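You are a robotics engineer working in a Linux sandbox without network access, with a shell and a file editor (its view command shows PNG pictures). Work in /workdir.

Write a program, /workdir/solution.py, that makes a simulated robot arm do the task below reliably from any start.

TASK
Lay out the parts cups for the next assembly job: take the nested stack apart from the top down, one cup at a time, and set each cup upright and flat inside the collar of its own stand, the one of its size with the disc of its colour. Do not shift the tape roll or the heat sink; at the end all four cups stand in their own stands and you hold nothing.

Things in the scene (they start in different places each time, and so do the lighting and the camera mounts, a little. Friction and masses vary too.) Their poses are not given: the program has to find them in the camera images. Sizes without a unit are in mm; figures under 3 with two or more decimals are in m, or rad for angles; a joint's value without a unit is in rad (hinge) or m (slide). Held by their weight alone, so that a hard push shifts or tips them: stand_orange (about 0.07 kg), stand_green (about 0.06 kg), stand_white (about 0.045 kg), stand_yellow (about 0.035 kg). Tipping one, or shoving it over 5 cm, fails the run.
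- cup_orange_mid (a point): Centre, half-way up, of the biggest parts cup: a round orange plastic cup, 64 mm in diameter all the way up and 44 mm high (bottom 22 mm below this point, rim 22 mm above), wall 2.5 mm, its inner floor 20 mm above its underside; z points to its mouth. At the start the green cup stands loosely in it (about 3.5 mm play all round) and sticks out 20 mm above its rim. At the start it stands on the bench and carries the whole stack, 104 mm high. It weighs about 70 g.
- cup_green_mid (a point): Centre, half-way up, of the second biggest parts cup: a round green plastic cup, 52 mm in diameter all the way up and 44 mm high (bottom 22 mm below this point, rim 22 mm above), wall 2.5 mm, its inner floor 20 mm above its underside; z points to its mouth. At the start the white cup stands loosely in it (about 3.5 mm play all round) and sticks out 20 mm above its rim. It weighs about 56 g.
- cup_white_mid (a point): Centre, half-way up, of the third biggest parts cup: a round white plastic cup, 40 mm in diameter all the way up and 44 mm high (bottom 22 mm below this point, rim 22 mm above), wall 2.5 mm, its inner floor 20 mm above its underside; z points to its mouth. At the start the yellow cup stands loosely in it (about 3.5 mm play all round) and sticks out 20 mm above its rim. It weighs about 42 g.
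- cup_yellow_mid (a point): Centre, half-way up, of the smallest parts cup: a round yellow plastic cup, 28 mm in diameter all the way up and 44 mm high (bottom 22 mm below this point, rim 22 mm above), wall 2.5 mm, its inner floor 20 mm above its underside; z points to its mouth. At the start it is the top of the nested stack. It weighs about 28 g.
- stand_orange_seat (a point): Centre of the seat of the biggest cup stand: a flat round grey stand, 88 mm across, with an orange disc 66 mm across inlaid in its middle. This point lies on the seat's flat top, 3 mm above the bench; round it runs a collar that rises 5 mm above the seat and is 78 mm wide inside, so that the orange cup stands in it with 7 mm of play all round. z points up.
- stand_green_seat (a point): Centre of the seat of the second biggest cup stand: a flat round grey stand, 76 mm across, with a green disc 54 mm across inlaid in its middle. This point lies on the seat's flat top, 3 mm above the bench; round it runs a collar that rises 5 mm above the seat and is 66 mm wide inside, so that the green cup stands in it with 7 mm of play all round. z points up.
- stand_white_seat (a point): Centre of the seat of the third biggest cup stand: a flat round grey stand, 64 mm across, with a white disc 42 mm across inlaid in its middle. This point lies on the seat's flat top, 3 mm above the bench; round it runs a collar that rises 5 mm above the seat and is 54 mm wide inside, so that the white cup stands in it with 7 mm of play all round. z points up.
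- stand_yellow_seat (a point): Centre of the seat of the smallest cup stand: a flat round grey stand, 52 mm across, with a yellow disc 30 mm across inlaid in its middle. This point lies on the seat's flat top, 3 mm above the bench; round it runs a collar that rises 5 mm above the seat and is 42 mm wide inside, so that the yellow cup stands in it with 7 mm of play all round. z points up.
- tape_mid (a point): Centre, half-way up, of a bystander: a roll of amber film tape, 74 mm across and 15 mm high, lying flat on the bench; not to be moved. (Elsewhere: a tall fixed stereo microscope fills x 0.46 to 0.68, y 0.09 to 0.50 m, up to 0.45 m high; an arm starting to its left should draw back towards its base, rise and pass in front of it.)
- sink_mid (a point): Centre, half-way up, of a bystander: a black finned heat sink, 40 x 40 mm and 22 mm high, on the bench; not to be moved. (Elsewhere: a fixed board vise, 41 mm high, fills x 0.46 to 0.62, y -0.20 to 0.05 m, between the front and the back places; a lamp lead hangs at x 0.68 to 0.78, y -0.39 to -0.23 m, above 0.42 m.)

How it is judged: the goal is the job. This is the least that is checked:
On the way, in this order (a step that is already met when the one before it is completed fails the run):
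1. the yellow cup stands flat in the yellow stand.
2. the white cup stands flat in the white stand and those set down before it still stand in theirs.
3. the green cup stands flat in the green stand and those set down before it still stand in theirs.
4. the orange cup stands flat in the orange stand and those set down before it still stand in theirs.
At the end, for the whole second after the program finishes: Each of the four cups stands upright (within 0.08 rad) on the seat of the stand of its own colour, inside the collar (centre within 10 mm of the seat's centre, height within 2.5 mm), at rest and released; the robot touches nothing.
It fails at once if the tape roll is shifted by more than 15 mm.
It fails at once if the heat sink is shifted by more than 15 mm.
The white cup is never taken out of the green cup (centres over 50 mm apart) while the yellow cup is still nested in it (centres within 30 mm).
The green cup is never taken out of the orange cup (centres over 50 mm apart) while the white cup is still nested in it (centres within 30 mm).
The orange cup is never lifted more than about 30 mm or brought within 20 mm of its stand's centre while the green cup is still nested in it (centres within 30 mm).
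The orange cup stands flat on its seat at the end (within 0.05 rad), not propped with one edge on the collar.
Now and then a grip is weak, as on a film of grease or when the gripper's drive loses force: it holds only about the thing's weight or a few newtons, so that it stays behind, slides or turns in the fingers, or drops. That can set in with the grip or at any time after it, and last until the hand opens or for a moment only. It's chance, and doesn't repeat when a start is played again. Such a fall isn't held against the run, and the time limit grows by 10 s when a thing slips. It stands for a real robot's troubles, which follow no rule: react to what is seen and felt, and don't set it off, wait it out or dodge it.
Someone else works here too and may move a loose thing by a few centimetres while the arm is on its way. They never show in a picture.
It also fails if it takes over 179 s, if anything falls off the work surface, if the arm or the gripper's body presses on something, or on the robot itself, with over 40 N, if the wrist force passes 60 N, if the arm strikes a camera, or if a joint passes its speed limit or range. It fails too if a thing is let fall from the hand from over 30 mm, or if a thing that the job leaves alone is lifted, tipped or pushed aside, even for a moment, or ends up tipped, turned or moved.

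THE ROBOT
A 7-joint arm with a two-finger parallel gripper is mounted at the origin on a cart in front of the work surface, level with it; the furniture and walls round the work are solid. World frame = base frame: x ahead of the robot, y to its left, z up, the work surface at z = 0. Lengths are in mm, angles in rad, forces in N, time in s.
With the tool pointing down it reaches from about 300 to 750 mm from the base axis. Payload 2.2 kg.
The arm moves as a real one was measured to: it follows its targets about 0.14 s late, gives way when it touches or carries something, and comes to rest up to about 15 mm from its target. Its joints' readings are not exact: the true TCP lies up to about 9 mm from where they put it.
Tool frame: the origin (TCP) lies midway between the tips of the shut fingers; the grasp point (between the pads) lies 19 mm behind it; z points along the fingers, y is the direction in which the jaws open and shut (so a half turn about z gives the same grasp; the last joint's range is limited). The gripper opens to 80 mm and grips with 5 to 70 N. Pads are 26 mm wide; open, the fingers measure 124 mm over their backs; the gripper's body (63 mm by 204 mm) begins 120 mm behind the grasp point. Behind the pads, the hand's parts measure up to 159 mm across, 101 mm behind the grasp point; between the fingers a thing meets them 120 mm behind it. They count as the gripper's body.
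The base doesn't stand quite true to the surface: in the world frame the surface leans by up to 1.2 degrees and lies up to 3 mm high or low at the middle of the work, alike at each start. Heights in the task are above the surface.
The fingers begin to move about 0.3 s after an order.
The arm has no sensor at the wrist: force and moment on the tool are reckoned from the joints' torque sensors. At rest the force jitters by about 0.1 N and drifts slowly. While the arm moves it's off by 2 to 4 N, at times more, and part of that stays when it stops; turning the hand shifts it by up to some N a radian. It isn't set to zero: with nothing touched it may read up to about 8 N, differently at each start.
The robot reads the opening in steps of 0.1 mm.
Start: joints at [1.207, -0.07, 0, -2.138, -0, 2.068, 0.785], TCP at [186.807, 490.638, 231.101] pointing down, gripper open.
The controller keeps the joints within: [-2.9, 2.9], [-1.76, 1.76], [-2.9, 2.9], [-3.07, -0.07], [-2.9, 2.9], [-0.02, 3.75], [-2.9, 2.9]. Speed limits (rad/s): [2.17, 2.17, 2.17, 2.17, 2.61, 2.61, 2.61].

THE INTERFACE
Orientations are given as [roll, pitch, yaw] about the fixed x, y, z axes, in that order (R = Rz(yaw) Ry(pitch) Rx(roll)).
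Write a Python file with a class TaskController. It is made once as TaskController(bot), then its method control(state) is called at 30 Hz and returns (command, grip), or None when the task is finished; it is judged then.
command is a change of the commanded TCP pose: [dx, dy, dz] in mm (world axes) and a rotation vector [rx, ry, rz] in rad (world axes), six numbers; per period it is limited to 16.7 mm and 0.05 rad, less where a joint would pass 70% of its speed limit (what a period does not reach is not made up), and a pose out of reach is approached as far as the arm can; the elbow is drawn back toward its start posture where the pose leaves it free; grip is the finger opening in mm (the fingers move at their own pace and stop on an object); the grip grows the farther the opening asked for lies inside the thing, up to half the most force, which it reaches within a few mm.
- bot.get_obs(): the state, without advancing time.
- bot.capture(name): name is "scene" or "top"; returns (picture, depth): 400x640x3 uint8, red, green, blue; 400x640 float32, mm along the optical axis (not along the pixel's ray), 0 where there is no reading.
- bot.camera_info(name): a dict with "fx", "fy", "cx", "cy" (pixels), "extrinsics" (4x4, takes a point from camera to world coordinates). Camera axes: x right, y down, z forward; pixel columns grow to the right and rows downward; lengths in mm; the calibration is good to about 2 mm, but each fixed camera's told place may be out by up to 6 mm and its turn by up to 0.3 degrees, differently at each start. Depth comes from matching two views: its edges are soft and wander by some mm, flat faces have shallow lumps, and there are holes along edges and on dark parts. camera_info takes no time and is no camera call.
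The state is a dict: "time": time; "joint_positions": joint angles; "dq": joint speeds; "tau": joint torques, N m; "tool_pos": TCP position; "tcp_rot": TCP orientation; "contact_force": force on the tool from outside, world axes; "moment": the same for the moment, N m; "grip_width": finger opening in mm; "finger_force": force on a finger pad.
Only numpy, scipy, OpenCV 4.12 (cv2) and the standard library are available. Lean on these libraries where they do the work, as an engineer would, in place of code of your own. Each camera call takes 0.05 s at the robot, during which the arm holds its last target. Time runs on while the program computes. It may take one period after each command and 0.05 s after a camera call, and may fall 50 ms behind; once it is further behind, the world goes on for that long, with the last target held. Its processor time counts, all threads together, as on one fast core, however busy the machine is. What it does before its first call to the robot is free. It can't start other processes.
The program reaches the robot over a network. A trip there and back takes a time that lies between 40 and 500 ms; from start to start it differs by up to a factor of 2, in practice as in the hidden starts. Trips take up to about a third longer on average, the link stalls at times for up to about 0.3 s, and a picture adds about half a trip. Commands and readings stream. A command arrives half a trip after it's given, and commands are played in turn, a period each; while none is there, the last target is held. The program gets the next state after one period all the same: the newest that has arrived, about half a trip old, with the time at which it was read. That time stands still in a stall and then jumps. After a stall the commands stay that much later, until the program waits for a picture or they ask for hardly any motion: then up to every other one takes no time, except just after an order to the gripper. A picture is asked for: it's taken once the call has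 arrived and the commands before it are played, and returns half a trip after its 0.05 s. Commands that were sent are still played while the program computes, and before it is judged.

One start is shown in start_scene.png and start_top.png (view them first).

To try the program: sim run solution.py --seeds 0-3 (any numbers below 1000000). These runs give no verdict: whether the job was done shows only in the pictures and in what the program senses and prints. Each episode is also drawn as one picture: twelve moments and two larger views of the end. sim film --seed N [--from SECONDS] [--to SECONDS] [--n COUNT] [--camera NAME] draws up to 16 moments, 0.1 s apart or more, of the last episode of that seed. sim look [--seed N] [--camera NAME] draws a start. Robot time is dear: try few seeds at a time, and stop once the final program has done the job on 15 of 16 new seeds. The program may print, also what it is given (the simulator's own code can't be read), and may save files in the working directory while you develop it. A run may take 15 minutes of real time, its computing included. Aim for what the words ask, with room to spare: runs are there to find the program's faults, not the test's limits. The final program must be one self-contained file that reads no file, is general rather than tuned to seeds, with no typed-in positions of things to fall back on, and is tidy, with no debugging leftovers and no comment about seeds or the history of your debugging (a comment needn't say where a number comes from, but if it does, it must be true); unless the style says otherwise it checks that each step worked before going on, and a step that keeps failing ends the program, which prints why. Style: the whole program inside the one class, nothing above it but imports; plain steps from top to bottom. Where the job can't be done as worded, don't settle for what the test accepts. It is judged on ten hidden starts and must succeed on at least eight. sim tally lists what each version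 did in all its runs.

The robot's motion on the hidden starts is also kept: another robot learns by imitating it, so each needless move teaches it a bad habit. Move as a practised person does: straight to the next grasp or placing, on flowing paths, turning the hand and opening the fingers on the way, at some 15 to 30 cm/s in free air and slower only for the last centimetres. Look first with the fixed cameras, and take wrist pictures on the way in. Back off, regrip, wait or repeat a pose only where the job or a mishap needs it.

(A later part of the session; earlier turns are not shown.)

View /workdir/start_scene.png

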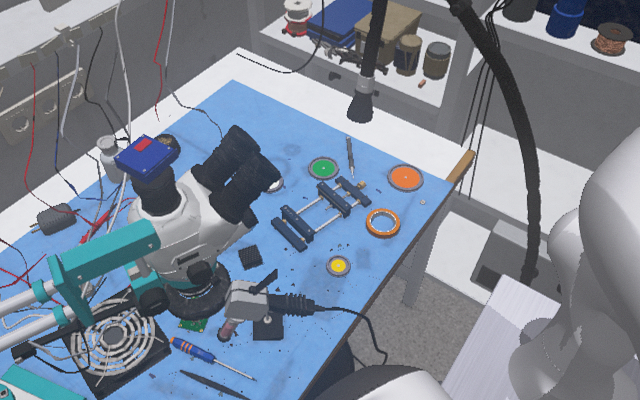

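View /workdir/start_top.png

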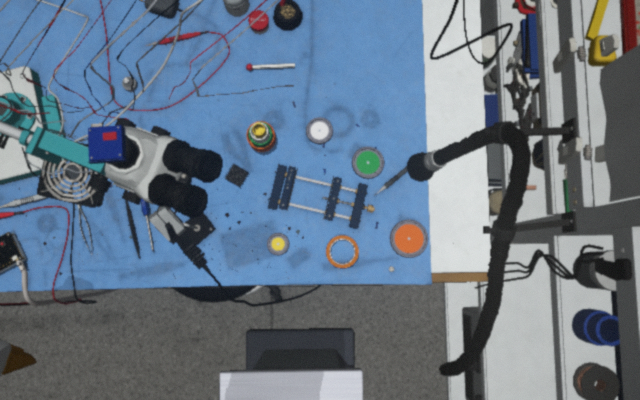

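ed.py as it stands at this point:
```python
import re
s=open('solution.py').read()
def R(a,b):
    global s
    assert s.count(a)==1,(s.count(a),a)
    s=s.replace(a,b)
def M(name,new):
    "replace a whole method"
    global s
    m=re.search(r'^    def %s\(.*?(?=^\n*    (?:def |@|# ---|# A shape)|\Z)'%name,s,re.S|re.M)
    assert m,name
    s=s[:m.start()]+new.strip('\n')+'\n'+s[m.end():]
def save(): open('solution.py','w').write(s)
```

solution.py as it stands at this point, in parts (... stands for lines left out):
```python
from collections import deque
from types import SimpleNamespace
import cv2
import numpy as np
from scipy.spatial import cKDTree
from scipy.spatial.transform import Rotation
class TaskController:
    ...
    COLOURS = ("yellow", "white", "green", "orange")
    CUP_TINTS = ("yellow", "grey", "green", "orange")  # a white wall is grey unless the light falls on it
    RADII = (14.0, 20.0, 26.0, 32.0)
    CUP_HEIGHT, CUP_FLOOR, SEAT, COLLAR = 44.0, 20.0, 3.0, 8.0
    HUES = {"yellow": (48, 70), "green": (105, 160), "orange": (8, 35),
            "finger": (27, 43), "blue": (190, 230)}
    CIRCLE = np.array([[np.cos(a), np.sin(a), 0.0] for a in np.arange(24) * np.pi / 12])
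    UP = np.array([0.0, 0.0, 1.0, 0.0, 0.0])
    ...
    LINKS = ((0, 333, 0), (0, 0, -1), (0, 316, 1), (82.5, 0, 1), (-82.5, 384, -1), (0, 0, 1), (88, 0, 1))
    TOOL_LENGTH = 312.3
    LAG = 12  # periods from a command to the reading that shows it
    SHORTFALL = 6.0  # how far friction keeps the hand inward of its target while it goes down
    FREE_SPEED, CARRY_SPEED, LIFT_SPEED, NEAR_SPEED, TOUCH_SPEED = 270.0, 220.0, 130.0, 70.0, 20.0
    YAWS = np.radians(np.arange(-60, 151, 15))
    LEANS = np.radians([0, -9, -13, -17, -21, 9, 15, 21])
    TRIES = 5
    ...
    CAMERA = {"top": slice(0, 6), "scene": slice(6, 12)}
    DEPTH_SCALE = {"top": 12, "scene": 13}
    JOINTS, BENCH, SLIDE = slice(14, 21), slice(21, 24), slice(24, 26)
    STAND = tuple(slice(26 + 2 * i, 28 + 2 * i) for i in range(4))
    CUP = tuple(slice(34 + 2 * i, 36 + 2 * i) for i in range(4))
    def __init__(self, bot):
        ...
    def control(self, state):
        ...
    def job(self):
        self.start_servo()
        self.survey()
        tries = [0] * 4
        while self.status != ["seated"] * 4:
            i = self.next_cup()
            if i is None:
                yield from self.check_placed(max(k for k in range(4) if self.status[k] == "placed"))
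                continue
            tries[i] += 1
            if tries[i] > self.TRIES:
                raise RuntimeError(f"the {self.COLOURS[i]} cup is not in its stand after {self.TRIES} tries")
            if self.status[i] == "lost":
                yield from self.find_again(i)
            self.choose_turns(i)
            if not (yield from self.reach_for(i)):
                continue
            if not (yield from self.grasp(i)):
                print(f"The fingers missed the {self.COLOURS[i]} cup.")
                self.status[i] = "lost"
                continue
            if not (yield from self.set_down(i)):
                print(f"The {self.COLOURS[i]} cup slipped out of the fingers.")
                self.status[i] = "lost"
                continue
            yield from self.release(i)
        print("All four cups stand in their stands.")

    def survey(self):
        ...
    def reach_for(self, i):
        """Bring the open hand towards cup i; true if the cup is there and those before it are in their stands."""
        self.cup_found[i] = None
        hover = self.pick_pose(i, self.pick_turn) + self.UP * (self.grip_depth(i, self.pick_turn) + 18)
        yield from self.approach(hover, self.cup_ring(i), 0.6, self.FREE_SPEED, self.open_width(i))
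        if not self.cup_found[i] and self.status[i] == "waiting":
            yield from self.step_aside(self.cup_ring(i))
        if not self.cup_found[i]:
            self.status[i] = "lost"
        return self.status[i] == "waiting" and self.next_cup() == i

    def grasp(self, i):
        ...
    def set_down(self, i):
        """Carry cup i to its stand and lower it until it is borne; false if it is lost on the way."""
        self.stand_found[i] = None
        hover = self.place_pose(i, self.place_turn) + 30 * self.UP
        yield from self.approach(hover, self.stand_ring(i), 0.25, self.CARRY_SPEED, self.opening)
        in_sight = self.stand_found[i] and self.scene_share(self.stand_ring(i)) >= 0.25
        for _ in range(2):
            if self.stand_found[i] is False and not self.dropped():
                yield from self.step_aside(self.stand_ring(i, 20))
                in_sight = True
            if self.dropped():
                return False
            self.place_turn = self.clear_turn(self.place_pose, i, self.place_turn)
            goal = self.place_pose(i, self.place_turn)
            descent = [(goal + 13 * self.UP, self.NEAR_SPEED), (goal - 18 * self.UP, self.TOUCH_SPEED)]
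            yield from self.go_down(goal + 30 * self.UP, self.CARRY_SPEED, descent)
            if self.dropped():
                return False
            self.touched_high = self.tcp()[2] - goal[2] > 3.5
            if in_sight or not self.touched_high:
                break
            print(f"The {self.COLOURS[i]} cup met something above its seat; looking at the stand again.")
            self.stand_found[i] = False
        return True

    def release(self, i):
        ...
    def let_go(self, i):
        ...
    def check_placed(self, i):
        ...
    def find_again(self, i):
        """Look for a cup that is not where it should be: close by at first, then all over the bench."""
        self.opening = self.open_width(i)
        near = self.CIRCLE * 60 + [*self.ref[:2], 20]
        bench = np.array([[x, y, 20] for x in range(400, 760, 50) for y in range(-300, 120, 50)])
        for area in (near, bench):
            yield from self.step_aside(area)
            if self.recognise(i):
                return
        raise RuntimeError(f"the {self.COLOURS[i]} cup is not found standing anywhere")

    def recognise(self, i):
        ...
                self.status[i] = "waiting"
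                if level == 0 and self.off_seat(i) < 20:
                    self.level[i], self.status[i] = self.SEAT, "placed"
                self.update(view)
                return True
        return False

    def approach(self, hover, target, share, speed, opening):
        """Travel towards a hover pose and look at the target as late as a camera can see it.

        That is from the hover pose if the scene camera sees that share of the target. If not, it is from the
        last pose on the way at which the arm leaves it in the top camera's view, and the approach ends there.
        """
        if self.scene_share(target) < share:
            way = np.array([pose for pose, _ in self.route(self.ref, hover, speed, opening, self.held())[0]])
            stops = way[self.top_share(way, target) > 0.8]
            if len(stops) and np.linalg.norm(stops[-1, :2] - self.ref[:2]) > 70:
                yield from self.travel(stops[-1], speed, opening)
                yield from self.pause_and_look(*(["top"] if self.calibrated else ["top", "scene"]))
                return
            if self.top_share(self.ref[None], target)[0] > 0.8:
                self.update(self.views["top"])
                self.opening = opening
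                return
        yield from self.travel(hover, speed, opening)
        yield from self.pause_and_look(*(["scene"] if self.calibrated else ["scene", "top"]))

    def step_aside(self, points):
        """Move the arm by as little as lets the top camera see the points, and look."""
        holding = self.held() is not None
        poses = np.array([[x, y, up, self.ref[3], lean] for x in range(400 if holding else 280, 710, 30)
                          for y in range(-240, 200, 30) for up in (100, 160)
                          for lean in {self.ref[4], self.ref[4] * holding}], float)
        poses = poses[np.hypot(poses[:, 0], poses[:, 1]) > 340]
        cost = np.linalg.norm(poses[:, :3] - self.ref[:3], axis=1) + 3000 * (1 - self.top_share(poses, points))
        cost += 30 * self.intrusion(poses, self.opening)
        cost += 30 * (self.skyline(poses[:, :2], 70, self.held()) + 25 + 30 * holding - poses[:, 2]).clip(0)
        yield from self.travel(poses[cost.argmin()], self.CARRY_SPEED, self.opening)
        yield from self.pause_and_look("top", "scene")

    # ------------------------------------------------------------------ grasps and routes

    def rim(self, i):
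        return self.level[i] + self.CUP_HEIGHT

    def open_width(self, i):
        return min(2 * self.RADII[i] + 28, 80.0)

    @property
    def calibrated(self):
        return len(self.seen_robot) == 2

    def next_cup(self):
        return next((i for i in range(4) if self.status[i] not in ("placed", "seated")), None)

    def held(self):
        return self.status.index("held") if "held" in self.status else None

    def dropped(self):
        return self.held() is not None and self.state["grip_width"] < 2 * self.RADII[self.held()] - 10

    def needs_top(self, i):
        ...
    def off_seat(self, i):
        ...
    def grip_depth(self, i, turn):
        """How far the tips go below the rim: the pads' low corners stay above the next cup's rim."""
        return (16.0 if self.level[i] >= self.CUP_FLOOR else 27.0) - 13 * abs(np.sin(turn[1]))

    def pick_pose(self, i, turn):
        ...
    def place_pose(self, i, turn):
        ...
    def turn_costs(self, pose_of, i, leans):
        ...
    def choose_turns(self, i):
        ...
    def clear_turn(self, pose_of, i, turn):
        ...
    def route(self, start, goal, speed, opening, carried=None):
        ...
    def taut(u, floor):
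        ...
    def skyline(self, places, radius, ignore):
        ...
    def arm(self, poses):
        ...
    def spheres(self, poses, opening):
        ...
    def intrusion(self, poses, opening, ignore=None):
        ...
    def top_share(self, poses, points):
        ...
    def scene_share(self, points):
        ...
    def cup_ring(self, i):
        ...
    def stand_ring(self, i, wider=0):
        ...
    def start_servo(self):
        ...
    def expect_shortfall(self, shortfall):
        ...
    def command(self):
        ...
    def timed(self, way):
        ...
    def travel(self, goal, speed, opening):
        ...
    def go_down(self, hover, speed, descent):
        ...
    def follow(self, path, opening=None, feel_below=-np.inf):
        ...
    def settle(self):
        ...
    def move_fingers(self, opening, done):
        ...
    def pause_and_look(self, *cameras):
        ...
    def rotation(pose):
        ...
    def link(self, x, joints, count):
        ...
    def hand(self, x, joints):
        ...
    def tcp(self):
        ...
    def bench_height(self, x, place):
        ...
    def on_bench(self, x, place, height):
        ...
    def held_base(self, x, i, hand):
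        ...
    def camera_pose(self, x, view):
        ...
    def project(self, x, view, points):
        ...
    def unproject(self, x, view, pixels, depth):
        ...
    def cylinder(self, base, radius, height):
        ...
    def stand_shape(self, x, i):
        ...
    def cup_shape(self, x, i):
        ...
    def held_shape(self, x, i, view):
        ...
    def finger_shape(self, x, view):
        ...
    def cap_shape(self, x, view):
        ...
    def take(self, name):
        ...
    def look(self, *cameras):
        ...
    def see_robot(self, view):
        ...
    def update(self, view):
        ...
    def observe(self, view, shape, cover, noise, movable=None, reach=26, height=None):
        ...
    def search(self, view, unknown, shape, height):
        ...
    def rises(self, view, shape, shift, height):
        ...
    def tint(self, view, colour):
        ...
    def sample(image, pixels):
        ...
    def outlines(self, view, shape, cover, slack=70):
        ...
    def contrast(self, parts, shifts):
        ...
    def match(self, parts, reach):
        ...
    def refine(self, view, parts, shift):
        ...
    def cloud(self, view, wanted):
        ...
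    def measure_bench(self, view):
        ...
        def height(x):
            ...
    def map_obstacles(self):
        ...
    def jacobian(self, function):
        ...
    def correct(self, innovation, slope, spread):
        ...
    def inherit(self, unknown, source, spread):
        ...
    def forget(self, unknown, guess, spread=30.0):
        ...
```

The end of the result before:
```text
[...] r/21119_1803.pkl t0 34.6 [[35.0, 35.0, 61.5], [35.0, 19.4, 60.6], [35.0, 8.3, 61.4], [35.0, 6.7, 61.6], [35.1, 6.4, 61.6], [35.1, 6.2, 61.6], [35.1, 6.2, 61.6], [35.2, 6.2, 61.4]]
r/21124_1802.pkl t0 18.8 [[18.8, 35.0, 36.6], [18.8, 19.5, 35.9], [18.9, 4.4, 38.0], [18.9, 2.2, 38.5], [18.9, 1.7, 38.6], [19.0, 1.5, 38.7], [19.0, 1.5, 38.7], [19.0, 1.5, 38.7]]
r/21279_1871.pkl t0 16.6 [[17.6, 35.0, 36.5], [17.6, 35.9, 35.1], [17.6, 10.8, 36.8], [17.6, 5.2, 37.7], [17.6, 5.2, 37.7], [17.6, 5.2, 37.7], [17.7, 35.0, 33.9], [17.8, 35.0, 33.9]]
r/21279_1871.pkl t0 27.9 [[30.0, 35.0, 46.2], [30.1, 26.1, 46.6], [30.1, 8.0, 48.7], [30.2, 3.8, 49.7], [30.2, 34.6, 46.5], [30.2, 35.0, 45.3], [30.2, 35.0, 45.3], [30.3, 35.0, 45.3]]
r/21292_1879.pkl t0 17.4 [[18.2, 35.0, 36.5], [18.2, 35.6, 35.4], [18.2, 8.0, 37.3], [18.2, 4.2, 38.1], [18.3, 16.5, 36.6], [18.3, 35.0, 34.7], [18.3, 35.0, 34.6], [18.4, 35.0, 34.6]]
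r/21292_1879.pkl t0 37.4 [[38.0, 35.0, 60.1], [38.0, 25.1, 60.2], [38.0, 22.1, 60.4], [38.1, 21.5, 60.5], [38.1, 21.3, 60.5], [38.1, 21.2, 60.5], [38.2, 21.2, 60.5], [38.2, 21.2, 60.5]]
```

```bash
cd /workdir; cat > e3.py <<'E'
from ed import *
R("(16.0 if self.level","(17.0 if self.level")
R("self.stand_ring(i), 0.25, self.CARRY","self.stand_ring(i), 0.35, self.CARRY")
R("self.stand_ring(i)) >= 0.25","self.stand_ring(i)) >= 0.35")
M('approach','''
    def approach(self, hover, target, share, speed, opening):
        """Travel towards a hover pose and look at the target as late as a camera can see it.

        That is from the hover pose if the scene camera sees that share of the target. If not, it is from the
        last pose at which the arm leaves it in the top camera's view, and the approach ends there.
        """
        seen = self.scene_share(target)
        if seen < share:
            stop, detour = self.vantage(target, hover)
            if np.array_equal(stop, self.ref):
                self.update(self.views["top"])
                self.opening = opening
                return
            if seen < 0.2 or detour < 60:
                yield from self.travel(stop, speed, opening)
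                yield from self.pause_and_look(*(["top"] if self.calibrated else ["top", "scene"]))
                return
        yield from self.travel(hover, speed, opening)
        yield from self.pause_and_look(*(["scene"] if self.calibrated else ["scene", "top"]))
''')
M('step_aside','''
    def step_aside(self, points):
        """Move the arm by as little as lets the top camera see the points, and look."""
        yield from self.travel(self.vantage(points)[0], self.CARRY_SPEED, self.opening)
        yield from self.pause_and_look("top", "scene")

    def vantage(self, points, goal=None):
        """A pose near the goal, or else near the hand, at which the top camera sees the points; and the detour."""
        held = self.held()
        end = self.ref if goal is None else goal
        leans = {end[4]} if held is not None else {end[4], 0.0, self.LEANS[4]}
        poses = np.array([[x, y, up, end[3], lean] for x in range(280 if held is None else 400, 710, 25)
                          for y in range(-240, 190 if x < 380 else 70, 25) for up in (90, 125, 160) for lean in leans])
        poses = poses[np.hypot(poses[:, 0], poses[:, 1]) > 340]
        floor = self.skyline(poses[:, :2], self.opening / 2 + 25, held) + (25 if held is None else 55)
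        poses = poses[poses[:, 2] > floor]
        handicap = np.full(len(poses), 30.0)
        if goal is not None:
            way = [pose for pose, _ in self.route(self.ref, goal, 1, self.opening, held)[0]]
            just_looked = np.linalg.norm(self.hand(self.x, self.views["top"].joints)[:3, 3] - self.ref[:3]) < 15
            poses = np.vstack([poses, way, self.ref])
            handicap = np.r_[handicap, np.zeros(len(way)), -60 if just_looked else 1e4]
        before, after = (np.linalg.norm((poses - pose) * [1, 1, 0.5, 0, 150], axis=1) for pose in (self.ref, end))
        cost = before + 2.5 * after + handicap + 6000 * (0.9 - self.top_share(poses, points)).clip(0)
        best = np.argsort(cost)[:150]
        cost = cost[best] + 40 * self.intrusion(poses[best], self.opening) * (handicap[best] > 0)
        best = best[cost.argmin()]
        return poses[best], before[best] + after[best] - np.linalg.norm(end[:2] - self.ref[:2])
''')
R('''                self.status[i] = "lost"
                continue
            yield from self.release(i)''','''                stayed_behind = np.linalg.norm(self.tcp()[:2] - self.x[self.CUP[i]]) < 30
                self.status[i] = "waiting" if stayed_behind else "lost"
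                continue
            yield from self.release(i)''')
R('''        self.opening = self.open_width(i)
        near = self.CIRCLE * 60 + [*self.ref[:2], 20]
''','''        self.opening = self.open_width(i)
        self.status[:i] = ["placed" if status == "seated" else status for status in self.status[:i]]
        near = self.CIRCLE * 60 + [*self.tcp()[:2], 20]
''')
import ed; ed.s=re.sub(r'\n\n\n+(    [d@#])',r'\n\n\1',ed.s)
save()
E
python3 e3.py; cat > inject.py <<'E'

_B2=TaskController
class TaskController(_B2):
    def __init__(s,bot):
        super().__init__(bot); r=np.random.default_rng(int.from_bytes(_os.urandom(4),'little')); s._cup=int(r.choice(CUPS)); s._fr=r.uniform(.2,.85); s._n=0; s._done=False
    def control(s,st):
        o=super().control(st)
        if o is None: return o
        i=s._cup
        if not s._done and s.status[i]=='held':
            a,b=s.x[s.CUP[i]],s.x[s.STAND[i]]
            if np.linalg.norm(s.ref[:2]-a)>s._fr*np.linalg.norm(b-a)-60 and np.linalg.norm(s.ref[:2]-a)>1:
                s._done=True; s._n=7; s._p('INJECT',i,round(s._fr,2))
        if s._n: s._n-=1; return o[0],2*s.RADII[i]+3
        return o
E
cat > goi.sh <<'E'
(cat solution.py devtail.py; echo "CUPS=$2"; cat inject.py) > devi.py; sim run devi.py --seeds $1
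E
mv r/* old/; sh goi.sh 20-27 [0,0,1,1,2,3] | cut -c1-170
```

```text
seed 20: ran (26.59 s, 1.12 s of it while the program computed)
  peaks (forces smoothed over 0.04 s; joint_speed as a share of its limit): {'wrist_N': 9.09, 'joint_speed': 0.45}
  printed:
    The yellow cup slipped out of the fingers.
    The fingers missed the yellow cup.
    Stopped: the yellow cup is not found standing anywhere
    r/21525_2010.pkl dq [ 1.8  1.1  4.4 -2.2  0.8 -4.1  0.1] bench [ 0.1 13.1 -3.7] cpu>.1: [2.6, 0.58, 0.17, 0.17, 0.16, 0.27, 0.49]
    5.2 reach_for [0] True tcp [ 448.3 -268.6  118. ] ref [ 451.4 -276.4  122. ] [75. 21.] w 56.0 0 wwww
    7.0 grasp [0] True tcp [ 450.9 -276.7   90.1] ref [ 450.8 -276.6   91.7] [75. 21.] w 24.5 35 hwww
    7.8 INJECT 0 0.2
    8.7 set_down [0] False tcp [ 477.4 -201.5  132.7] ref [ 497.3 -175.4  131.5] [ 9. 21.] w 15.3 0 hwww dz 98.6 dxy [-204.  -247.4] slide [0. 0.]
    10.0 step_aside [] None tcp [ 525.5 -167.4  121. ] ref [ 530. -165.  125.] [ 9. 21.] w 56.0 0 lwww
    10.0 find_again [0] None tcp [ 525.5 -167.4  121. ] ref [ 530. -165.  125.] [ 9. 21.] w 56.0 0 wwww
    11.8    !! scene 7 cup yellow True [[0, 3, 51, 100], [0, 5, 77, 100]] [-7.5 13.2]
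    11.8 reach_for [0] True tcp [ 425.1 -195.2   55.6] ref [ 424.1 -190.5   61.3] [-45.  21.] w 56.0 0 wwww
    15.3 grasp [0] False tcp [ 418.4 -173.8   23.7] ref [ 416.8 -177.2   20.7] [-45.  21.] w 47.6 18 wwww
    17.8 step_aside [] None tcp [ 356.7 -133.9   85.8] ref [ 355. -140.   90.] [-45. -21.] w 56.0 17 lwww
    17.8 find_again [0] None tcp [ 356.7 -133.9   85.8] ref [ 355. -140.   90.] [-45. -21.] w 56.0 17 wwww
    19.9    !! scene 12 cup yellow False [[3, -1, 5, 100], [10, -7, 61, 78]] [0. 0.]
    21.3    !! top 13 cup yellow False [[-3, -3, 0, 92], [-5, -24, 71, 32]] [0. 0.]
    21.6 step_aside [] None tcp [ 425.7 -142.1  120. ] ref [ 430. -140.  125.] [-45.  21.] w 56.0 17 lwww
    21.6 reach_for [0] False tcp [ 425.7 -142.1  120. ] ref [ 430. -140.  125.] [-45.  21.] w 56.0 17 lwww
    23.9 step_aside [] None tcp [380.5 -83.3 125.7] ref [380. -90. 125.] [-45. -21.] w 56.0 17 lwww
    25.2 step_aside [] None tcp [378.7 -90.1 124.1] ref [380. -90. 125.] [-45. -21.] w 56.0 17 lwww
seed 21: ran (52.72 s, 0.95 s of it while the program computed)
  peaks (forces smoothed over 0.04 s; joint_speed as a share of its limit): {'wrist_N': 7.07, 'joint_speed': 0.55}
  printed:
    The white cup slipped out of the fingers.
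    All four cups stand in their stands.
    r/21636_2005.pkl dq [ 4.4  0.3  2.2 -1.4 -2.5 -4.2 -0. ] bench [ 0.5 14.1 -1.3] cpu>.1: [2.3, 0.22, 0.26, 0.17]
    5.1 reach_for [0] True tcp [ 442.7 -255.2  117.4] ref [ 444.2 -266.2  121.4] [75. 21.] w 56.0 0 wwww
    7.1 grasp [0] True tcp [ 442.3 -268.6   90.1] ref [ 441.7 -268.1   91.5] [75. 21.] w 24.5 35 hwww
    13.3 set_down [0] True tcp [685.9  66.8  36. ] ref [686.3  66.5  34. ] [-45.  21.] w 24.5 35 hwww dz 0.4 dxy [-0.3  0.3] slide [0. 0.]
    16.9 reach_for [1] True tcp [ 445.9 -271.7   96.9] ref [ 442.7 -272.1  101.8] [-60.  -9.] w 68.0 0 pwww
    18.4    verdict 0 seated [-1.2  1.2]
    18.9 grasp [1] True tcp [ 442.6 -271.4   69.4] ref [ 442.4 -271.6   68.7] [-60.  -9.] w 36.7 35 shww
    19.8 INJECT 1 0.41
    20.7 set_down [1] False tcp [440.3 -84.   85.8] ref [443.7 -20.5  79.9] [-60.  -9.] w 27.3 0 shww dz 54.0 dxy [  -3.7 -112.2] slide [0. 0.]
    22.1 step_aside [] None tcp [450.8  10.2  89.7] ref [455.  10.  90.] [-60.  -9.] w 68.0 0 slww
    22.1 find_again [1] None tcp [450.8  10.2  89.7] ref [455.  10.  90.] [-60.  -9.] w 68.0 0 swww
    22.1    verdict 0 seated [-0.8  1.1]
    23.8 reach_for [1] True tcp [ 437.7 -186.9   60.3] ref [ 439.3 -186.3   61.3] [-60.   0.] w 68.0 0 swww
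    26.0 grasp [1] True tcp [ 439.9 -185.5   17.8] ref [ 439.  -185.6   16.2] [-60.   0.] w 38.1 33 shww
    30.1 set_down [1] True tcp [445.6  28.   19.8] ref [444.7  27.7  17.8] [-60.   0.] w 38.1 33 shww dz -0.7 dxy [0.9 0.3] slide [ 0. -0.]
    33.3 reach_for [2] True tcp [ 442.3 -262.1   80.2] ref [ 443.1 -269.5   81.4] [-60.  -9.] w 80.0 0 spww
    34.8    verdict 1 seated [3.7 1.9]
    35.3 grasp [2] True tcp [ 443.  -269.1   48.4] ref [ 443.3 -269.3   48.4] [-60.  -9.] w 49.5 21 sshw
    39.1 set_down [2] True tcp [ 623.  -186.1   34.2] ref [ 622.4 -185.4   32.2] [-60.  -9.] w 48.9 35 sshw dz 0.5 dxy [ 0.5 -0.7] slide [-0.2  0.1]
    41.9 reach_for [3] True tcp [ 447.5 -273.3   56.7] ref [ 444.6 -268.2   61.3] [-60.   0.] w 80.0 0 sssw
    41.9    verdict 2 seated [0.7 0.1]
    43.9 grasp [3] True tcp [ 444.6 -267.6   17.1] ref [ 444.8 -268.3   16.2] [-60.   0.] w 61.8 35 sssh
    48.5 set_down [3] True tcp [699.  -71.6  23.9] ref [699.  -70.9  21.9] [-60.   0.] w 61.8 35 sssh dz 0.4 dxy [-0.  -0.8] slide [-0.1  0.1]
    51.2 step_aside [] None tcp [609.3 -66.4  82.6] ref [605. -65.  90.] [-60. -21.] w 80.0 0 ssss
    51.2 check_placed [3] None tcp [609.3 -66.4  82.6] ref [605. -65.  90.] [-60. -21.] w 80.0 0 ssss
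    51.2    verdict 3 seated [ 1.  -0.5]
seed 22: ran (58.33 s, 1.5 s of it while the program computed)
  peaks (forces smoothed over 0.04 s; joint_speed as a share of its limit): {'wrist_N': 6.37, 'joint_speed': 0.67}
  printed:
    The yellow cup slipped out of the fingers.
    The green cup slipped out of the fingers.
    Stopped: the green cup is not in its stand after 5 tries
    r/21721_2006.pkl dq [ 2.6  1.3  3.8 -5.  -1.3 -4.6  0.5] bench [-0.  10.2 -2.6] cpu>.1: [3.3, 0.26, 0.24, 0.24, 0.24, 0.19, 0.31, 0.34, 0.33]
    5.0 reach_for [0] True tcp [522.8  10.3  81.8] ref [530.  10.  90.] [135.   0.] w 56.0 0 wwww
    8.5 grasp [0] True tcp [683.8  63.6  86. ] ref [681.8  63.3  89.8] [135.  -9.] w 24.6 35 hwww
    9.3 set_down [0] False tcp [685.2  62.3 109. ] ref [682.3  23.2 133.5] [135.  -9.] w 17.0 0 hwww dz 79.5 dxy [  1.5 139. ] slide [0. 0.]
    10.7 reach_for [0] True tcp [687.8 -65.9 118.8] ref [680. -65. 125.] [135. -21.] w 54.4 0 wwww
    13.5 grasp [0] True tcp [680.2  64.2  89. ] ref [682.5  63.3  89.7] [135.  -9.] w 22.6 35 hwww
    17.2 set_down [0] True tcp [681.6 -74.3  33.1] ref [681.3 -74.3  31.1] [135.  -9.] w 22.5 35 hwww dz 0.8 dxy [ 0.3 -0.1] slide [0. 0.]
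    19.8 reach_for [1] True tcp [681.9 -67.4  85.5] ref [680. -65.  90.] [135. -21.] w 68.0 0 swww
    19.8    verdict 0 seated [ 1.8 -0.3]
    22.7 grasp [1] True tcp [681.1  62.6  67.1] ref [683.7  63.7  69.8] [135.  -9.] w 35.9 27 shww
    27.7 set_down [1] True tcp [ 446.2 -269.8   30.2] ref [ 445.6 -269.6   28.2] [150.  -9.] w 34.9 35 shww dz 0.4 dxy [ 0.6 -0.2] slide [0. 0.]
    30.8 reach_for [2] True tcp [601.1 -92.   83.8] ref [605. -90.  90.] [135. -17.] w 80.0 0 ssww
    30.8    verdict 1 seated [ 0.9 -2.8]
    33.7 grasp [2] True tcp [683.2  62.6  50.1] ref [683.6  63.7  52. ] [135. -17.] w 47.9 28 sshw
    35.4 INJECT 2 0.62
    36.3 set_down [2] False tcp [651.4 -86.1 102.2] ref [ 633.9 -110.4   93.3] [  9. -17.] w 40.1 0 sshw dz 69.2 dxy [38.6 98.4] slide [0. 0.]
    37.9 step_aside [] None tcp [ 585.  -139.7   92.7] ref [ 580. -140.   90.] [  9. -21.] w 80.0 0 sslw
    37.9 find_again [2] None tcp [ 585.1 -139.7   92.7] ref [ 580. -140.   90.] [  9. -21.] w 80.0 0 ssww
    37.9    verdict 0 seated [-1.7  0. ]
    37.9    verdict 1 seated [ 1.8 -4. ]
    39.8    !! scene 17 cup green False [[-3, 3, 28, 95], [-2, 8, 55, 100]] [0. 0.]
    41.8    !! scene 19 cup green False [[1, 3, 23, 100], [-2, 8, 54, 90]] [0. 0.]
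    41.8 step_aside [] None tcp [584.6 -40.4  92.4] ref [580. -40.  90.] [-45. -21.] w 80.0 0 ssww
    41.8 reach_for [2] False tcp [584.6 -40.4  92.4] ref [580. -40.  90.] [-45. -21.] w 80.0 0 sslw
    43.5 step_aside [] None tcp [509.3 -14.7  94.1] ref [505. -15.  90.] [-45. -21.] w 80.0 0 sslw
    43.5 find_again [2] None tcp [509.3 -14.7  94.1] ref [505. -15.  90.] [-45. -21.] w 80.0 0 ssww
    43.5    verdict 0 seated [-0.8  0.1]
    43.5    verdict 1 seated [ 1.9 -4.5]
    45.1    !! scene 22 cup green False [[-3, 3, 27, 95], [-1, 7, 54, 100]] [0. 0.]
    47.0    !! scene 24 cup green False [[1, 3, 23, 100], [0, 8, 56, 95]] [0. 0.]
    47.0 step_aside [] None tcp [583.5 -41.   90.7] ref [580. -40.  90.] [-45. -21.] w 80.0 0 ssww
    47.0 reach_for [2] False tcp [583.5 -41.   90.7] ref [580. -40.  90.] [-45. -21.] w 80.0 0 sslw
    48.6 step_aside [] None tcp [535.  -16.   92.6] ref [530. -15.  90.] [-45. -21.] w 80.0 0 sslw
    48.6 find_again [2] None tcp [535.  -16.   92.6] ref [530. -15.  90.] [-45. -21.] w 80.0 0 ssww
    48.6    verdict 0 seated [-0.4  0.1]
    48.6    verdict 1 seated [ 2.1 -4.9]
    50.1    !! scene 27 cup green False [[-3, 3, 29, 95], [-2, 8, 55, 100]] [0. 0.]
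    52.0    !! scene 29 cup green False [[1, 3, 23, 100], [0, 8, 56, 95]] [0. 0.]
    52.0 step_aside [] None tcp [583.4 -41.   91.4] ref [580. -40.  90.] [-45. -21.] w 80.0 0 ssww
    52.0 reach_for [2] False tcp [583.4 -41.   91.4] ref [580. -40.  90.] [-45. -21.] w 80.0 0 sslw
    53.6 step_aside [] None tcp [535.3 -16.4  93. ] ref [530. -15.  90.] [-45. -21.] w 80.0 0 sslw
    53.6 find_again [2] None tcp [535.3 -16.4  93. ] ref [530. -15.  90.] [-45. -21.] w 80.0 0 ssww
    53.6    verdict 0 seated [-0.2  0.2]
    53.6    verdict 1 seated [ 2.3 -5.2]
    55.1    !! scene 32 cup green False [[-3, 3, 27, 95], [-1, 7, 57, 100]] [0. 0.]
    56.9    !! scene 34 cup green False [[1, 3, 23, 100], [0, 8, 56, 95]] [0. 0.]
    56.9 step_aside [] None tcp [583.1 -41.4  91.2] ref [580. -40.  90.] [-45. -21.] w 80.0 0 ssww
    56.9 reach_for [2] False tcp [583.1 -41.4  91.2] ref [580. -40.  90.] [-45. -21.] w 80.0 0 sslw
seed 23: ran (53.91 s, 0.65 s of it while the program computed)
  peaks (forces smoothed over 0.04 s; joint_speed as a share of its limit): {'wrist_N': 6.91, 'joint_speed': 0.56}; upsets: ['stand_yellow was moved 27 mm at 5.4 s']
  printed:
    The white cup slipped out of the fingers.
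    All four cups stand in their stands.
    r/21649_2009.pkl dq [ 2.3  4.3  1.2 -1.   1.4 -3.4  0.3] bench [ 0.2 13.1 -4.2] cpu>.1: [1.3, 0.15, 0.21]
    4.5 reach_for [0] True tcp [434.7  28.  116.4] ref [440.   26.9 119.9] [120.   0.] w 56.0 0 wwww
    6.8    !! top 4 stand yellow True [[-3, -3, 8, 96], [-7, -9, 92, 100]] [21.2 16.3]
    7.3 grasp [0] True tcp [441.7  25.7  85.2] ref [441.   25.9  84.7] [120.   0.] w 24.6 35 hwww
    11.8 set_down [0] True tcp [ 629.3 -169.4   32.4] ref [ 628.7 -170.2   30.4] [120.   0.] w 24.6 35 hwww dz 1.5 dxy [0.6 0.7] slide [0. 0.]
    15.1 reach_for [1] True tcp [441.7  26.6  97.1] ref [440.3  25.2  99.7] [120.   0.] w 68.0 0 pwww
    16.8    verdict 0 seated [1.1 1.4]
    17.4 grasp [1] True tcp [440.1  25.1  66.6] ref [440.1  24.9  65.1] [120.   0.] w 36.6 35 shww
    18.4 INJECT 1 0.53
    19.4 set_down [1] False tcp [ 441.2 -180.9   88.8] ref [ 449.1 -257.3   63.4] [120.   0.] w 29.7 0 shww dz 57.8 dxy [-8.1 79.9] slide [0. 0.]
    21.6 step_aside [] None tcp [ 287.6 -238.    86.9] ref [ 280. -240.   90.] [120.   0.] w 68.0 0 slww
    21.6 find_again [1] None tcp [ 287.6 -238.    86.9] ref [ 280. -240.   90.] [120.   0.] w 68.0 0 swww
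    21.6    verdict 0 seated [1.2 1.6]
    23.4    !! scene 11 cup grey True [[0, -3, 90, 88]] [  5.4 -10.7]
    23.4 reach_for [1] True tcp [ 436.  -128.8   59.5] ref [ 442.4 -128.7   60.8] [105.   0.] w 68.0 0 swww
    26.0 grasp [1] True tcp [ 448.7 -139.7   17.1] ref [ 447.7 -139.4   15.9] [105.   0.] w 36.1 36 shww
    30.3 set_down [1] True tcp [ 450.7 -261.2   11.1] ref [ 450.1 -260.9    9.1] [105.   0.] w 36.1 35 shww dz -9.4 dxy [ 0.6 -0.3] slide [0. 0.]
    33.7 reach_for [2] True tcp [438.7  23.3  77.9] ref [442.   26.6  80.3] [105. -17.] w 80.0 0 spww
    35.4    verdict 1 seated [-0.6  0.4]
    35.9 grasp [2] True tcp [442.1  26.6  49.3] ref [442.1  26.5  49.1] [105. -17.] w 48.3 35 sshw
    39.3 set_down [2] True tcp [686.1  59.9  36.4] ref [687.3  59.8  34.4] [105. -17.] w 48.3 35 sshw dz 1.1 dxy [-1.3  0.1] slide [0. 0.]
    42.6 reach_for [3] True tcp [443.6  28.4  53.9] ref [442.2  26.3  60.3] [120.   0.] w 80.0 0 sspw
    44.5    verdict 2 seated [-0.6  0.7]
    44.9 grasp [3] True tcp [446.   26.   16.6] ref [445.   26.2  15.2] [120.   0.] w 61.8 35 sssh
    49.3 set_down [3] True tcp [694.9 -79.2  24.5] ref [694.8 -78.4  22.5] [120.   0.] w 61.8 35 sssh dz 1.3 dxy [ 0.1 -0.8] slide [0. 0.]
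    52.4 step_aside [] None tcp [705.5  39.4 118.6] ref [705.  35. 125.] [120.   0.] w 80.0 0 ssss
    52.4 check_placed [3] None tcp [705.5  39.4 118.6] ref [705.  35. 125.] [120.   0.] w 80.0 0 ssss
    52.4    verdict 3 seated [0.3 0.7]
seed 24: ran (59.48 s, 1.21 s of it while the program computed)
  peaks (forces smoothed over 0.04 s; joint_speed as a share of its limit): {'wrist_N': 5.66, 'joint_speed': 0.48}; upsets: ['stand_yellow was moved 35 mm at 14.8 s']
  printed:
    The fingers missed the yellow cup.
    The white cup slipped out of the fingers.
    The fingers missed the white cup.
    The fingers missed the white cup.
    The fingers missed the white cup.
    The fingers missed the white cup.
    Stopped: the white cup is not in its stand after 5 tries
    r/21824_2048.pkl dq [ 7.1  4.6  3.8 -0.2 -2.3 -2.   0. ] bench [-0.5  9.7 -9.1] cpu>.1: [1.31, 0.19, 0.21, 0.26, 0.19, 0.32, 0.41]
    5.4 reach_for [0] True tcp [688.1 -54.3 116.3] ref [689.5 -64.3 122.8] [120.   0.] w 56.0 0 wwww
    8.1 grasp [0] False tcp [696.  -67.2  86.3] ref [692.4 -68.6  87.8] [120.   0.] w 46.9 1 wwww
    10.1 step_aside [] None tcp [633.8  39.6 155. ] ref [630.  35. 160.] [120.   0.] w 56.0 0 lwww
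    10.1 find_again [0] None tcp [633.8  39.6 155. ] ref [630.  35. 160.] [120.   0.] w 56.0 0 wwww
    11.5 reach_for [0] True tcp [678.5 -76.2 116.4] ref [682.9 -75.5 122.7] [120.   0.] w 56.0 0 wwww
    13.5 grasp [0] True tcp [684.2 -73.9  86.3] ref [683.3 -75.3  87.8] [120.   0.] w 24.7 35 hwww
    16.2    !! scene 10 stand yellow True [[-1, -1, 10, 70], [15, 2, 90, 96]] [-31.3 -15. ]
    18.9 set_down [0] True tcp [ 410.2 -276.8   26.4] ref [ 408.9 -276.1   24.4] [120.   0.] w 24.7 35 hwww dz -1.8 dxy [ 1.4 -0.7] slide [-0.1 -0.1]
    22.4 reach_for [1] True tcp [679.1 -70.9  97.1] ref [683.1 -75.9 102.6] [120.   0.] w 68.0 0 swww
    22.4    verdict 0 seated [ 1.2 -0.2]
    24.4 grasp [1] True tcp [682.9 -77.2  66.8] ref [682.4 -76.   67.7] [120.   0.] w 36.6 35 shww
    25.7 INJECT 1 0.74
    26.6 set_down [1] False tcp [456.9  15.8  59.4] ref [437.5  24.6  56.4] [120.   0.] w 27.3 0 shww dz 33.0 dxy [19.4 -8.8] slide [0. 0.]
    28.2 step_aside [] None tcp [359.9  55.5  87. ] ref [355.  60.  90.] [120.   0.] w 68.0 0 slww
    28.2 find_again [1] None tcp [359.9  55.5  87. ] ref [355.  60.  90.] [120.   0.] w 68.0 0 swww
    28.2    verdict 0 seated [ 1.4 -1.4]
    29.7    !! scene 16 cup grey True [[0, 3, 65, 60], [-1, 26, 84, 42]] [-34.4  57. ]
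    29.7 reach_for [1] True tcp [460.2 -12.   57.4] ref [464.7 -16.9  60.3] [105.   0.] w 68.0 0 swww
    32.1    !! top 17 cup grey True [[-3, -3, 0, 0], [26, -17, 87, 62]] [ 34.1 -56.1]
    33.6 grasp [1] False tcp [428.5  39.2  15.4] ref [430.3  40.1  14.2] [105.   0.] w 60.3 0 swww
    35.7 step_aside [] None tcp [360.8 107.7  86. ] ref [355. 110.  90.] [105.   0.] w 68.0 0 slww
    35.7 find_again [1] None tcp [360.8 107.6  85.9] ref [355. 110.  90.] [105.   0.] w 68.0 0 swww
    35.7    verdict 0 seated [ 1.3 -1.8]
    37.3    !! scene 21 cup grey True [[1, 3, 64, 50], [-1, 26, 84, 45]] [-35.8  55.8]
    37.3 reach_for [1] True tcp [460.2 -13.8  57.9] ref [464.8 -16.7  60.1] [105.   0.] w 68.0 0 swww
    39.7    !! top 22 cup grey True [[-3, -3, 0, 0], [26, -17, 87, 62]] [ 35.6 -55.7]
    41.1 grasp [1] False tcp [427.2  39.5  15.2] ref [429.2  39.1  14.1] [105.   0.] w 59.5 0 swww
    43.2 step_aside [] None tcp [360.7 107.8  85.9] ref [355. 110.  90.] [105.   0.] w 68.0 0 slww
    43.2 find_again [1] None tcp [360.7 107.8  85.9] ref [355. 110.  90.] [105.   0.] w 68.0 0 swww
    43.2    verdict 0 seated [ 1.3 -2. ]
    45.0    !! scene 26 cup grey True [[-1, 3, 64, 60], [2, 26, 84, 48]] [-40.4  53.4]
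    45.0 reach_for [1] True tcp [460.1 -12.3  58.8] ref [465.  -16.8  60.1] [105.   0.] w 68.0 0 swww
    47.3    !! top 27 cup grey True [[-3, -3, 0, 0], [24, -19, 87, 60]] [ 39.5 -51.6]
    48.8 grasp [1] False tcp [422.6  37.   15.2] ref [424.7  36.5  14. ] [105.   0.] w 63.6 0 swww
    51.1 step_aside [] None tcp [360.5 107.5  85.9] ref [355. 110.  90.] [105.   0.] w 68.0 0 slww
    51.1 find_again [1] None tcp [360.5 107.5  85.8] ref [355. 110.  90.] [105.   0.] w 68.0 0 swww
    51.1    verdict 0 seated [ 1.3 -2.1]
    52.7    !! scene 31 cup grey True [[0, 3, 66, 60], [2, 26, 84, 48]] [-40.5  53.3]
    52.7 reach_for [1] True tcp [460.3 -14.1  57.8] ref [465.  -16.8  60. ] [105.   0.] w 68.0 0 swww
    56.5    !! top 32 cup grey True [[-3, -3, 0, 0], [25, -15, 86, 52]] [ 34.7 -52.7]
    58.0 grasp [1] False tcp [426.   36.9  13.5] ref [424.5  36.4  14. ] [105.   0.] w 61.1 0 swww
seed 25: ran (43.6 s, 0.57 s of it while the program computed)
  peaks (forces smoothed over 0.04 s; joint_speed as a share of its limit): {'wrist_N': 4.59, 'joint_speed': 0.65}
  printed:
    The yellow cup slipped out of the fingers.
    The fingers missed the yellow cup.
    The fingers missed the yellow cup.
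    The fingers missed the yellow cup.
    The fingers missed the yellow cup.
    Stopped: the yellow cup is not in its stand after 5 tries
    r/21864_2056.pkl dq [ 6.4  6.1  1.2 -2.  -0.7  0.8 -0.3] bench [-1.1 11.8 -2.9] cpu>.1: [0.54, 0.23, 0.23, 0.18, 0.15, 0.17, 0.16, 0.21]
    5.1 reach_for [0] True tcp [654.1  64.5 155.9] ref [655.  60. 160.] [135. -21.] w 56.0 0 wwww
    8.9 grasp [0] True tcp [670.1  49.7  88.2] ref [670.5  48.2  89. ] [135.  -9.] w 24.6 25 hwww
    9.9 INJECT 0 0.37
    10.8 set_down [0] False tcp [ 560.6 -115.7   99.5] ref [ 504.8 -176.4   91.1] [146.  -9.] w 17.0 0 hwww dz 69.0 dxy [115.2 141.4] slide [0. 0.]
    12.7 step_aside [] None tcp [ 433.7 -237.9   93.1] ref [ 430. -240.   90.] [146.   0.] w 56.0 0 lwww
    12.7 find_again [0] None tcp [ 433.7 -237.9   93.1] ref [ 430. -240.   90.] [146.   0.] w 56.0 0 wwww
    15.8 reach_for [0] True tcp [ 597.6 -113.8   59.7] ref [ 601.8 -114.3   62.3] [15.  0.] w 56.0 0 wwww
    18.4 grasp [0] False tcp [ 604.9 -113.3   18.1] ref [ 603.1 -115.3   17.5] [15.  0.] w 48.6 0 wwww
    20.6 step_aside [] None tcp [ 533.2 -112.1   84.2] ref [ 530. -115.   90.] [ 15. -21.] w 56.0 0 lwww
    20.6 find_again [0] None tcp [ 533.2 -112.1   84.2] ref [ 530. -115.   90.] [ 15. -21.] w 56.0 0 wwww
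    22.2 reach_for [0] True tcp [ 605.5 -105.    58.3] ref [ 608.8 -105.1   62.2] [0. 0.] w 56.0 0 wwww
    25.4 grasp [0] False tcp [ 613.2 -103.    18.3] ref [ 609.5 -104.4   17.3] [0. 0.] w 49.2 0 wwww
    27.6 step_aside [] None tcp [ 532.3 -113.1   84.7] ref [ 530. -115.   90.] [  0. -21.] w 56.0 0 lwww
    27.6 find_again [0] None tcp [ 532.3 -113.1   84.7] ref [ 530. -115.   90.] [  0. -21.] w 56.0 0 wwww
    30.6    !! top 18 cup yellow True [[0, -3, 73, 88]] [ 9.1 -0.3]
    31.0    !! scene 19 cup yellow True [[3, 1, 58, 55], [5, 1, 62, 55]] [-10.4  -1. ]
    31.0 step_aside [] None tcp [582.8 -89.5  84.1] ref [580. -90.  90.] [  0. -21.] w 56.0 0 wwww
    31.0 reach_for [0] True tcp [582.8 -89.5  84.1] ref [580. -90.  90.] [  0. -21.] w 56.0 0 wwww
    34.9 grasp [0] False tcp [ 611.9 -103.1   17.8] ref [ 610.5 -103.1   16.8] [0. 0.] w 48.1 0 wwww
    37.3 step_aside [] None tcp [ 533.3 -114.3   83.9] ref [ 530. -115.   90.] [  0. -21.] w 56.0 0 lwww
    37.3 find_again [0] None tcp [ 533.3 -114.3   83.9] ref [ 530. -115.   90.] [  0. -21.] w 56.0 0 wwww
    39.0 reach_for [0] True tcp [608.2 -98.5  58.2] ref [ 611.8 -101.7   61.6] [0. 0.] w 56.0 0 wwww
    42.1 grasp [0] False tcp [ 613.6 -103.6   17.7] ref [ 611.1 -103.3   16.7] [0. 0.] w 50.6 0 wwww
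seed 26: ran (55.12 s, 0.46 s of it while the program computed)
  peaks (forces smoothed over 0.04 s; joint_speed as a share of its limit): {'wrist_N': 8.21, 'joint_speed': 0.57}
  printed:
    The white cup slipped out of the fingers.
    All four cups stand in their stands.
    r/21932_2065.pkl dq [ 4.9  2.3  3.2 -2.4 -0.9 -4.2  0.7] bench [-1.  13.3 -3.9] cpu>.1: [0.67, 0.43, 0.32]
    5.0 reach_for [0] True tcp [ 441.2 -243.1  116.7] ref [ 445.6 -250.2  120. ] [120.   0.] w 56.0 0 wwww
    7.2 grasp [0] True tcp [ 450.9 -254.3   84.4] ref [ 448.2 -254.8   85.1] [120.   0.] w 24.8 35 hwww
    11.7 set_down [0] True tcp [692.5 -79.3  29.1] ref [692.  -79.4  27.1] [120.   0.] w 24.8 35 hwww dz 0.6 dxy [0.5 0.1] slide [0. 0.]
    15.0 reach_for [1] True tcp [ 452.4 -254.5   96.5] ref [ 447.4 -255.2  100.1] [120.   0.] w 68.0 0 pwww
    16.7    verdict 0 seated [1.1 1. ]
    17.2 grasp [1] True tcp [ 447.5 -254.6   65.8] ref [ 447.9 -254.8   64.9] [120.   0.] w 36.9 35 shww
    17.8 INJECT 1 0.43
    18.8 set_down [1] False tcp [ 563.4 -194.6   89.3] ref [ 620.5 -180.5   61.4] [105.   0.] w 29.7 0 shww dz 58.5 dxy [-57.9 -14.4] slide [0. 0.]
    20.6 step_aside [] None tcp [ 676.5 -134.3  156.4] ref [ 680. -140.  160.] [105.   0.] w 68.0 0 plww
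    20.6 find_again [1] None tcp [ 676.5 -134.3  156.4] ref [ 680. -140.  160.] [105.   0.] w 68.0 0 pwww
    22.3 reach_for [1] True tcp [ 572.4 -201.3   54.4] ref [ 567.7 -199.6   61.6] [105.   0.] w 68.0 0 pwww
    24.1    verdict 0 seated [1.2 1.2]
    24.5 grasp [1] True tcp [ 566.5 -202.1   17.1] ref [ 566.8 -201.9   16.7] [105.   0.] w 40.9 27 shww
    27.9 set_down [1] True tcp [ 621.7 -181.3   20.6] ref [ 621.4 -180.8   18.6] [105.   0.] w 40.3 34 shww dz 0.1 dxy [ 0.3 -0.5] slide [0. 0.]
    30.9 reach_for [2] True tcp [ 451.9 -256.6   77.5] ref [ 448.4 -254.2   80.4] [105.   0.] w 80.0 0 spww
    32.6    verdict 1 seated [ 1.5 -0.7]
    33.2 grasp [2] True tcp [ 448.3 -253.3   46.1] ref [ 448.8 -253.8   45.3] [105.   0.] w 48.3 35 sshw
    37.7 set_down [2] True tcp [440.8  21.7  27.9] ref [439.1  21.2  25.9] [105.   0.] w 48.3 35 sshw dz -0.5 dxy [1.7 0.5] slide [0.2 0.2]
    40.8 reach_for [3] True tcp [ 448.1 -250.2   59.4] ref [ 450.6 -254.4   60.8] [105.  21.] w 80.0 0 sssw
    40.8    verdict 2 seated [1.4 1.4]
    42.9 grasp [3] True tcp [ 451.6 -255.8   21.2] ref [ 450.5 -254.7   20.4] [105.  21.] w 61.8 35 sssh
    49.8 set_down [3] True tcp [688.8  59.2  27.8] ref [688.1  58.   25.8] [-45.  21.] w 61.8 35 sssh dz 1.6 dxy [0.7 1.2] slide [0. 0.]
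    53.7 step_aside [] None tcp [557.9 -15.6  83.7] ref [555. -15.  90.] [-45. -21.] w 80.0 0 ssss
    53.7 check_placed [3] None tcp [557.9 -15.6  83.7] ref [555. -15.  90.] [-45. -21.] w 80.0 0 ssss
    53.7    verdict 3 seated [0.3 2. ]
seed 27: ran (16.51 s, 0.58 s of it while the program computed)
  peaks (forces smoothed over 0.04 s; joint_speed as a share of its limit): {'wrist_N': 2.35, 'joint_speed': 0.55}; upsets: ['stand_yellow was moved 32 mm at 5.2 s']
  printed:
    The yellow cup slipped out of the fingers.
    The fingers missed the yellow cup.
    Stopped: the yellow cup is not found standing anywhere
    r/21850_2074.pkl dq [ 3.1 -3.4  3.9  7.1 -4.4  2.5 -0.4] bench [-3.2 11.5 -4.8] cpu>.1: [0.84, 0.18, 0.56, 0.17]
    4.2 reach_for [0] True tcp [437.7  27.7 115.9] ref [441.9  24.9 118.5] [120.   0.] w 56.0 0 wwww
    6.2    !! top 4 stand yellow True [[3, -2, 5, 98], [-7, 11, 92, 100]] [-25.5  16.9]
    6.7 grasp [0] True tcp [439.8  21.5  84.1] ref [439.   21.8  83.3] [120.   0.] w 24.6 35 hwww
    7.6 INJECT 0 0.46
    7.6 set_down [0] False tcp [443.   20.8 112. ] ref [473.1 -18.2 130.9] [120.   0.] w 14.9 0 hwww dz 81.9 dxy [-152.6  182.5] slide [0. 0.]
    8.8 reach_for [0] True tcp [449.3  20.3 117.9] ref [439.1  21.7 118.3] [120.   0.] w 33.4 0 wwww
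    11.7 grasp [0] False tcp [439.1  23.1  83.3] ref [438.6  23.3  81.8] [120.   0.] w 46.5 3 wwww
    13.7 step_aside [] None tcp [354.7  82.2  88.6] ref [355.  85.  90.] [120.   0.] w 56.0 0 lwww
    15.1 step_aside [] None tcp [354.3  82.8  88.4] ref [355.  85.  90.] [120.   0.] w 56.0 0 lwww
seed 20 drawn, picture: /workdir/pics/film_36_20.png
seed 21 drawn, picture: /workdir/pics/film_36_21.png
seed 22 drawn, picture: /workdir/pics/film_36_22.png
seed 23 drawn, picture: /workdir/pics/film_36_23.png
seed 24 drawn, picture: /workdir/pics/film_36_24.png
seed 25 drawn, picture: /workdir/pics/film_36_25.png
seed 26 drawn, picture: /workdir/pics/film_36_26.png
seed 27 drawn, picture: /workdir/pics/film_36_27.png
8 run
```

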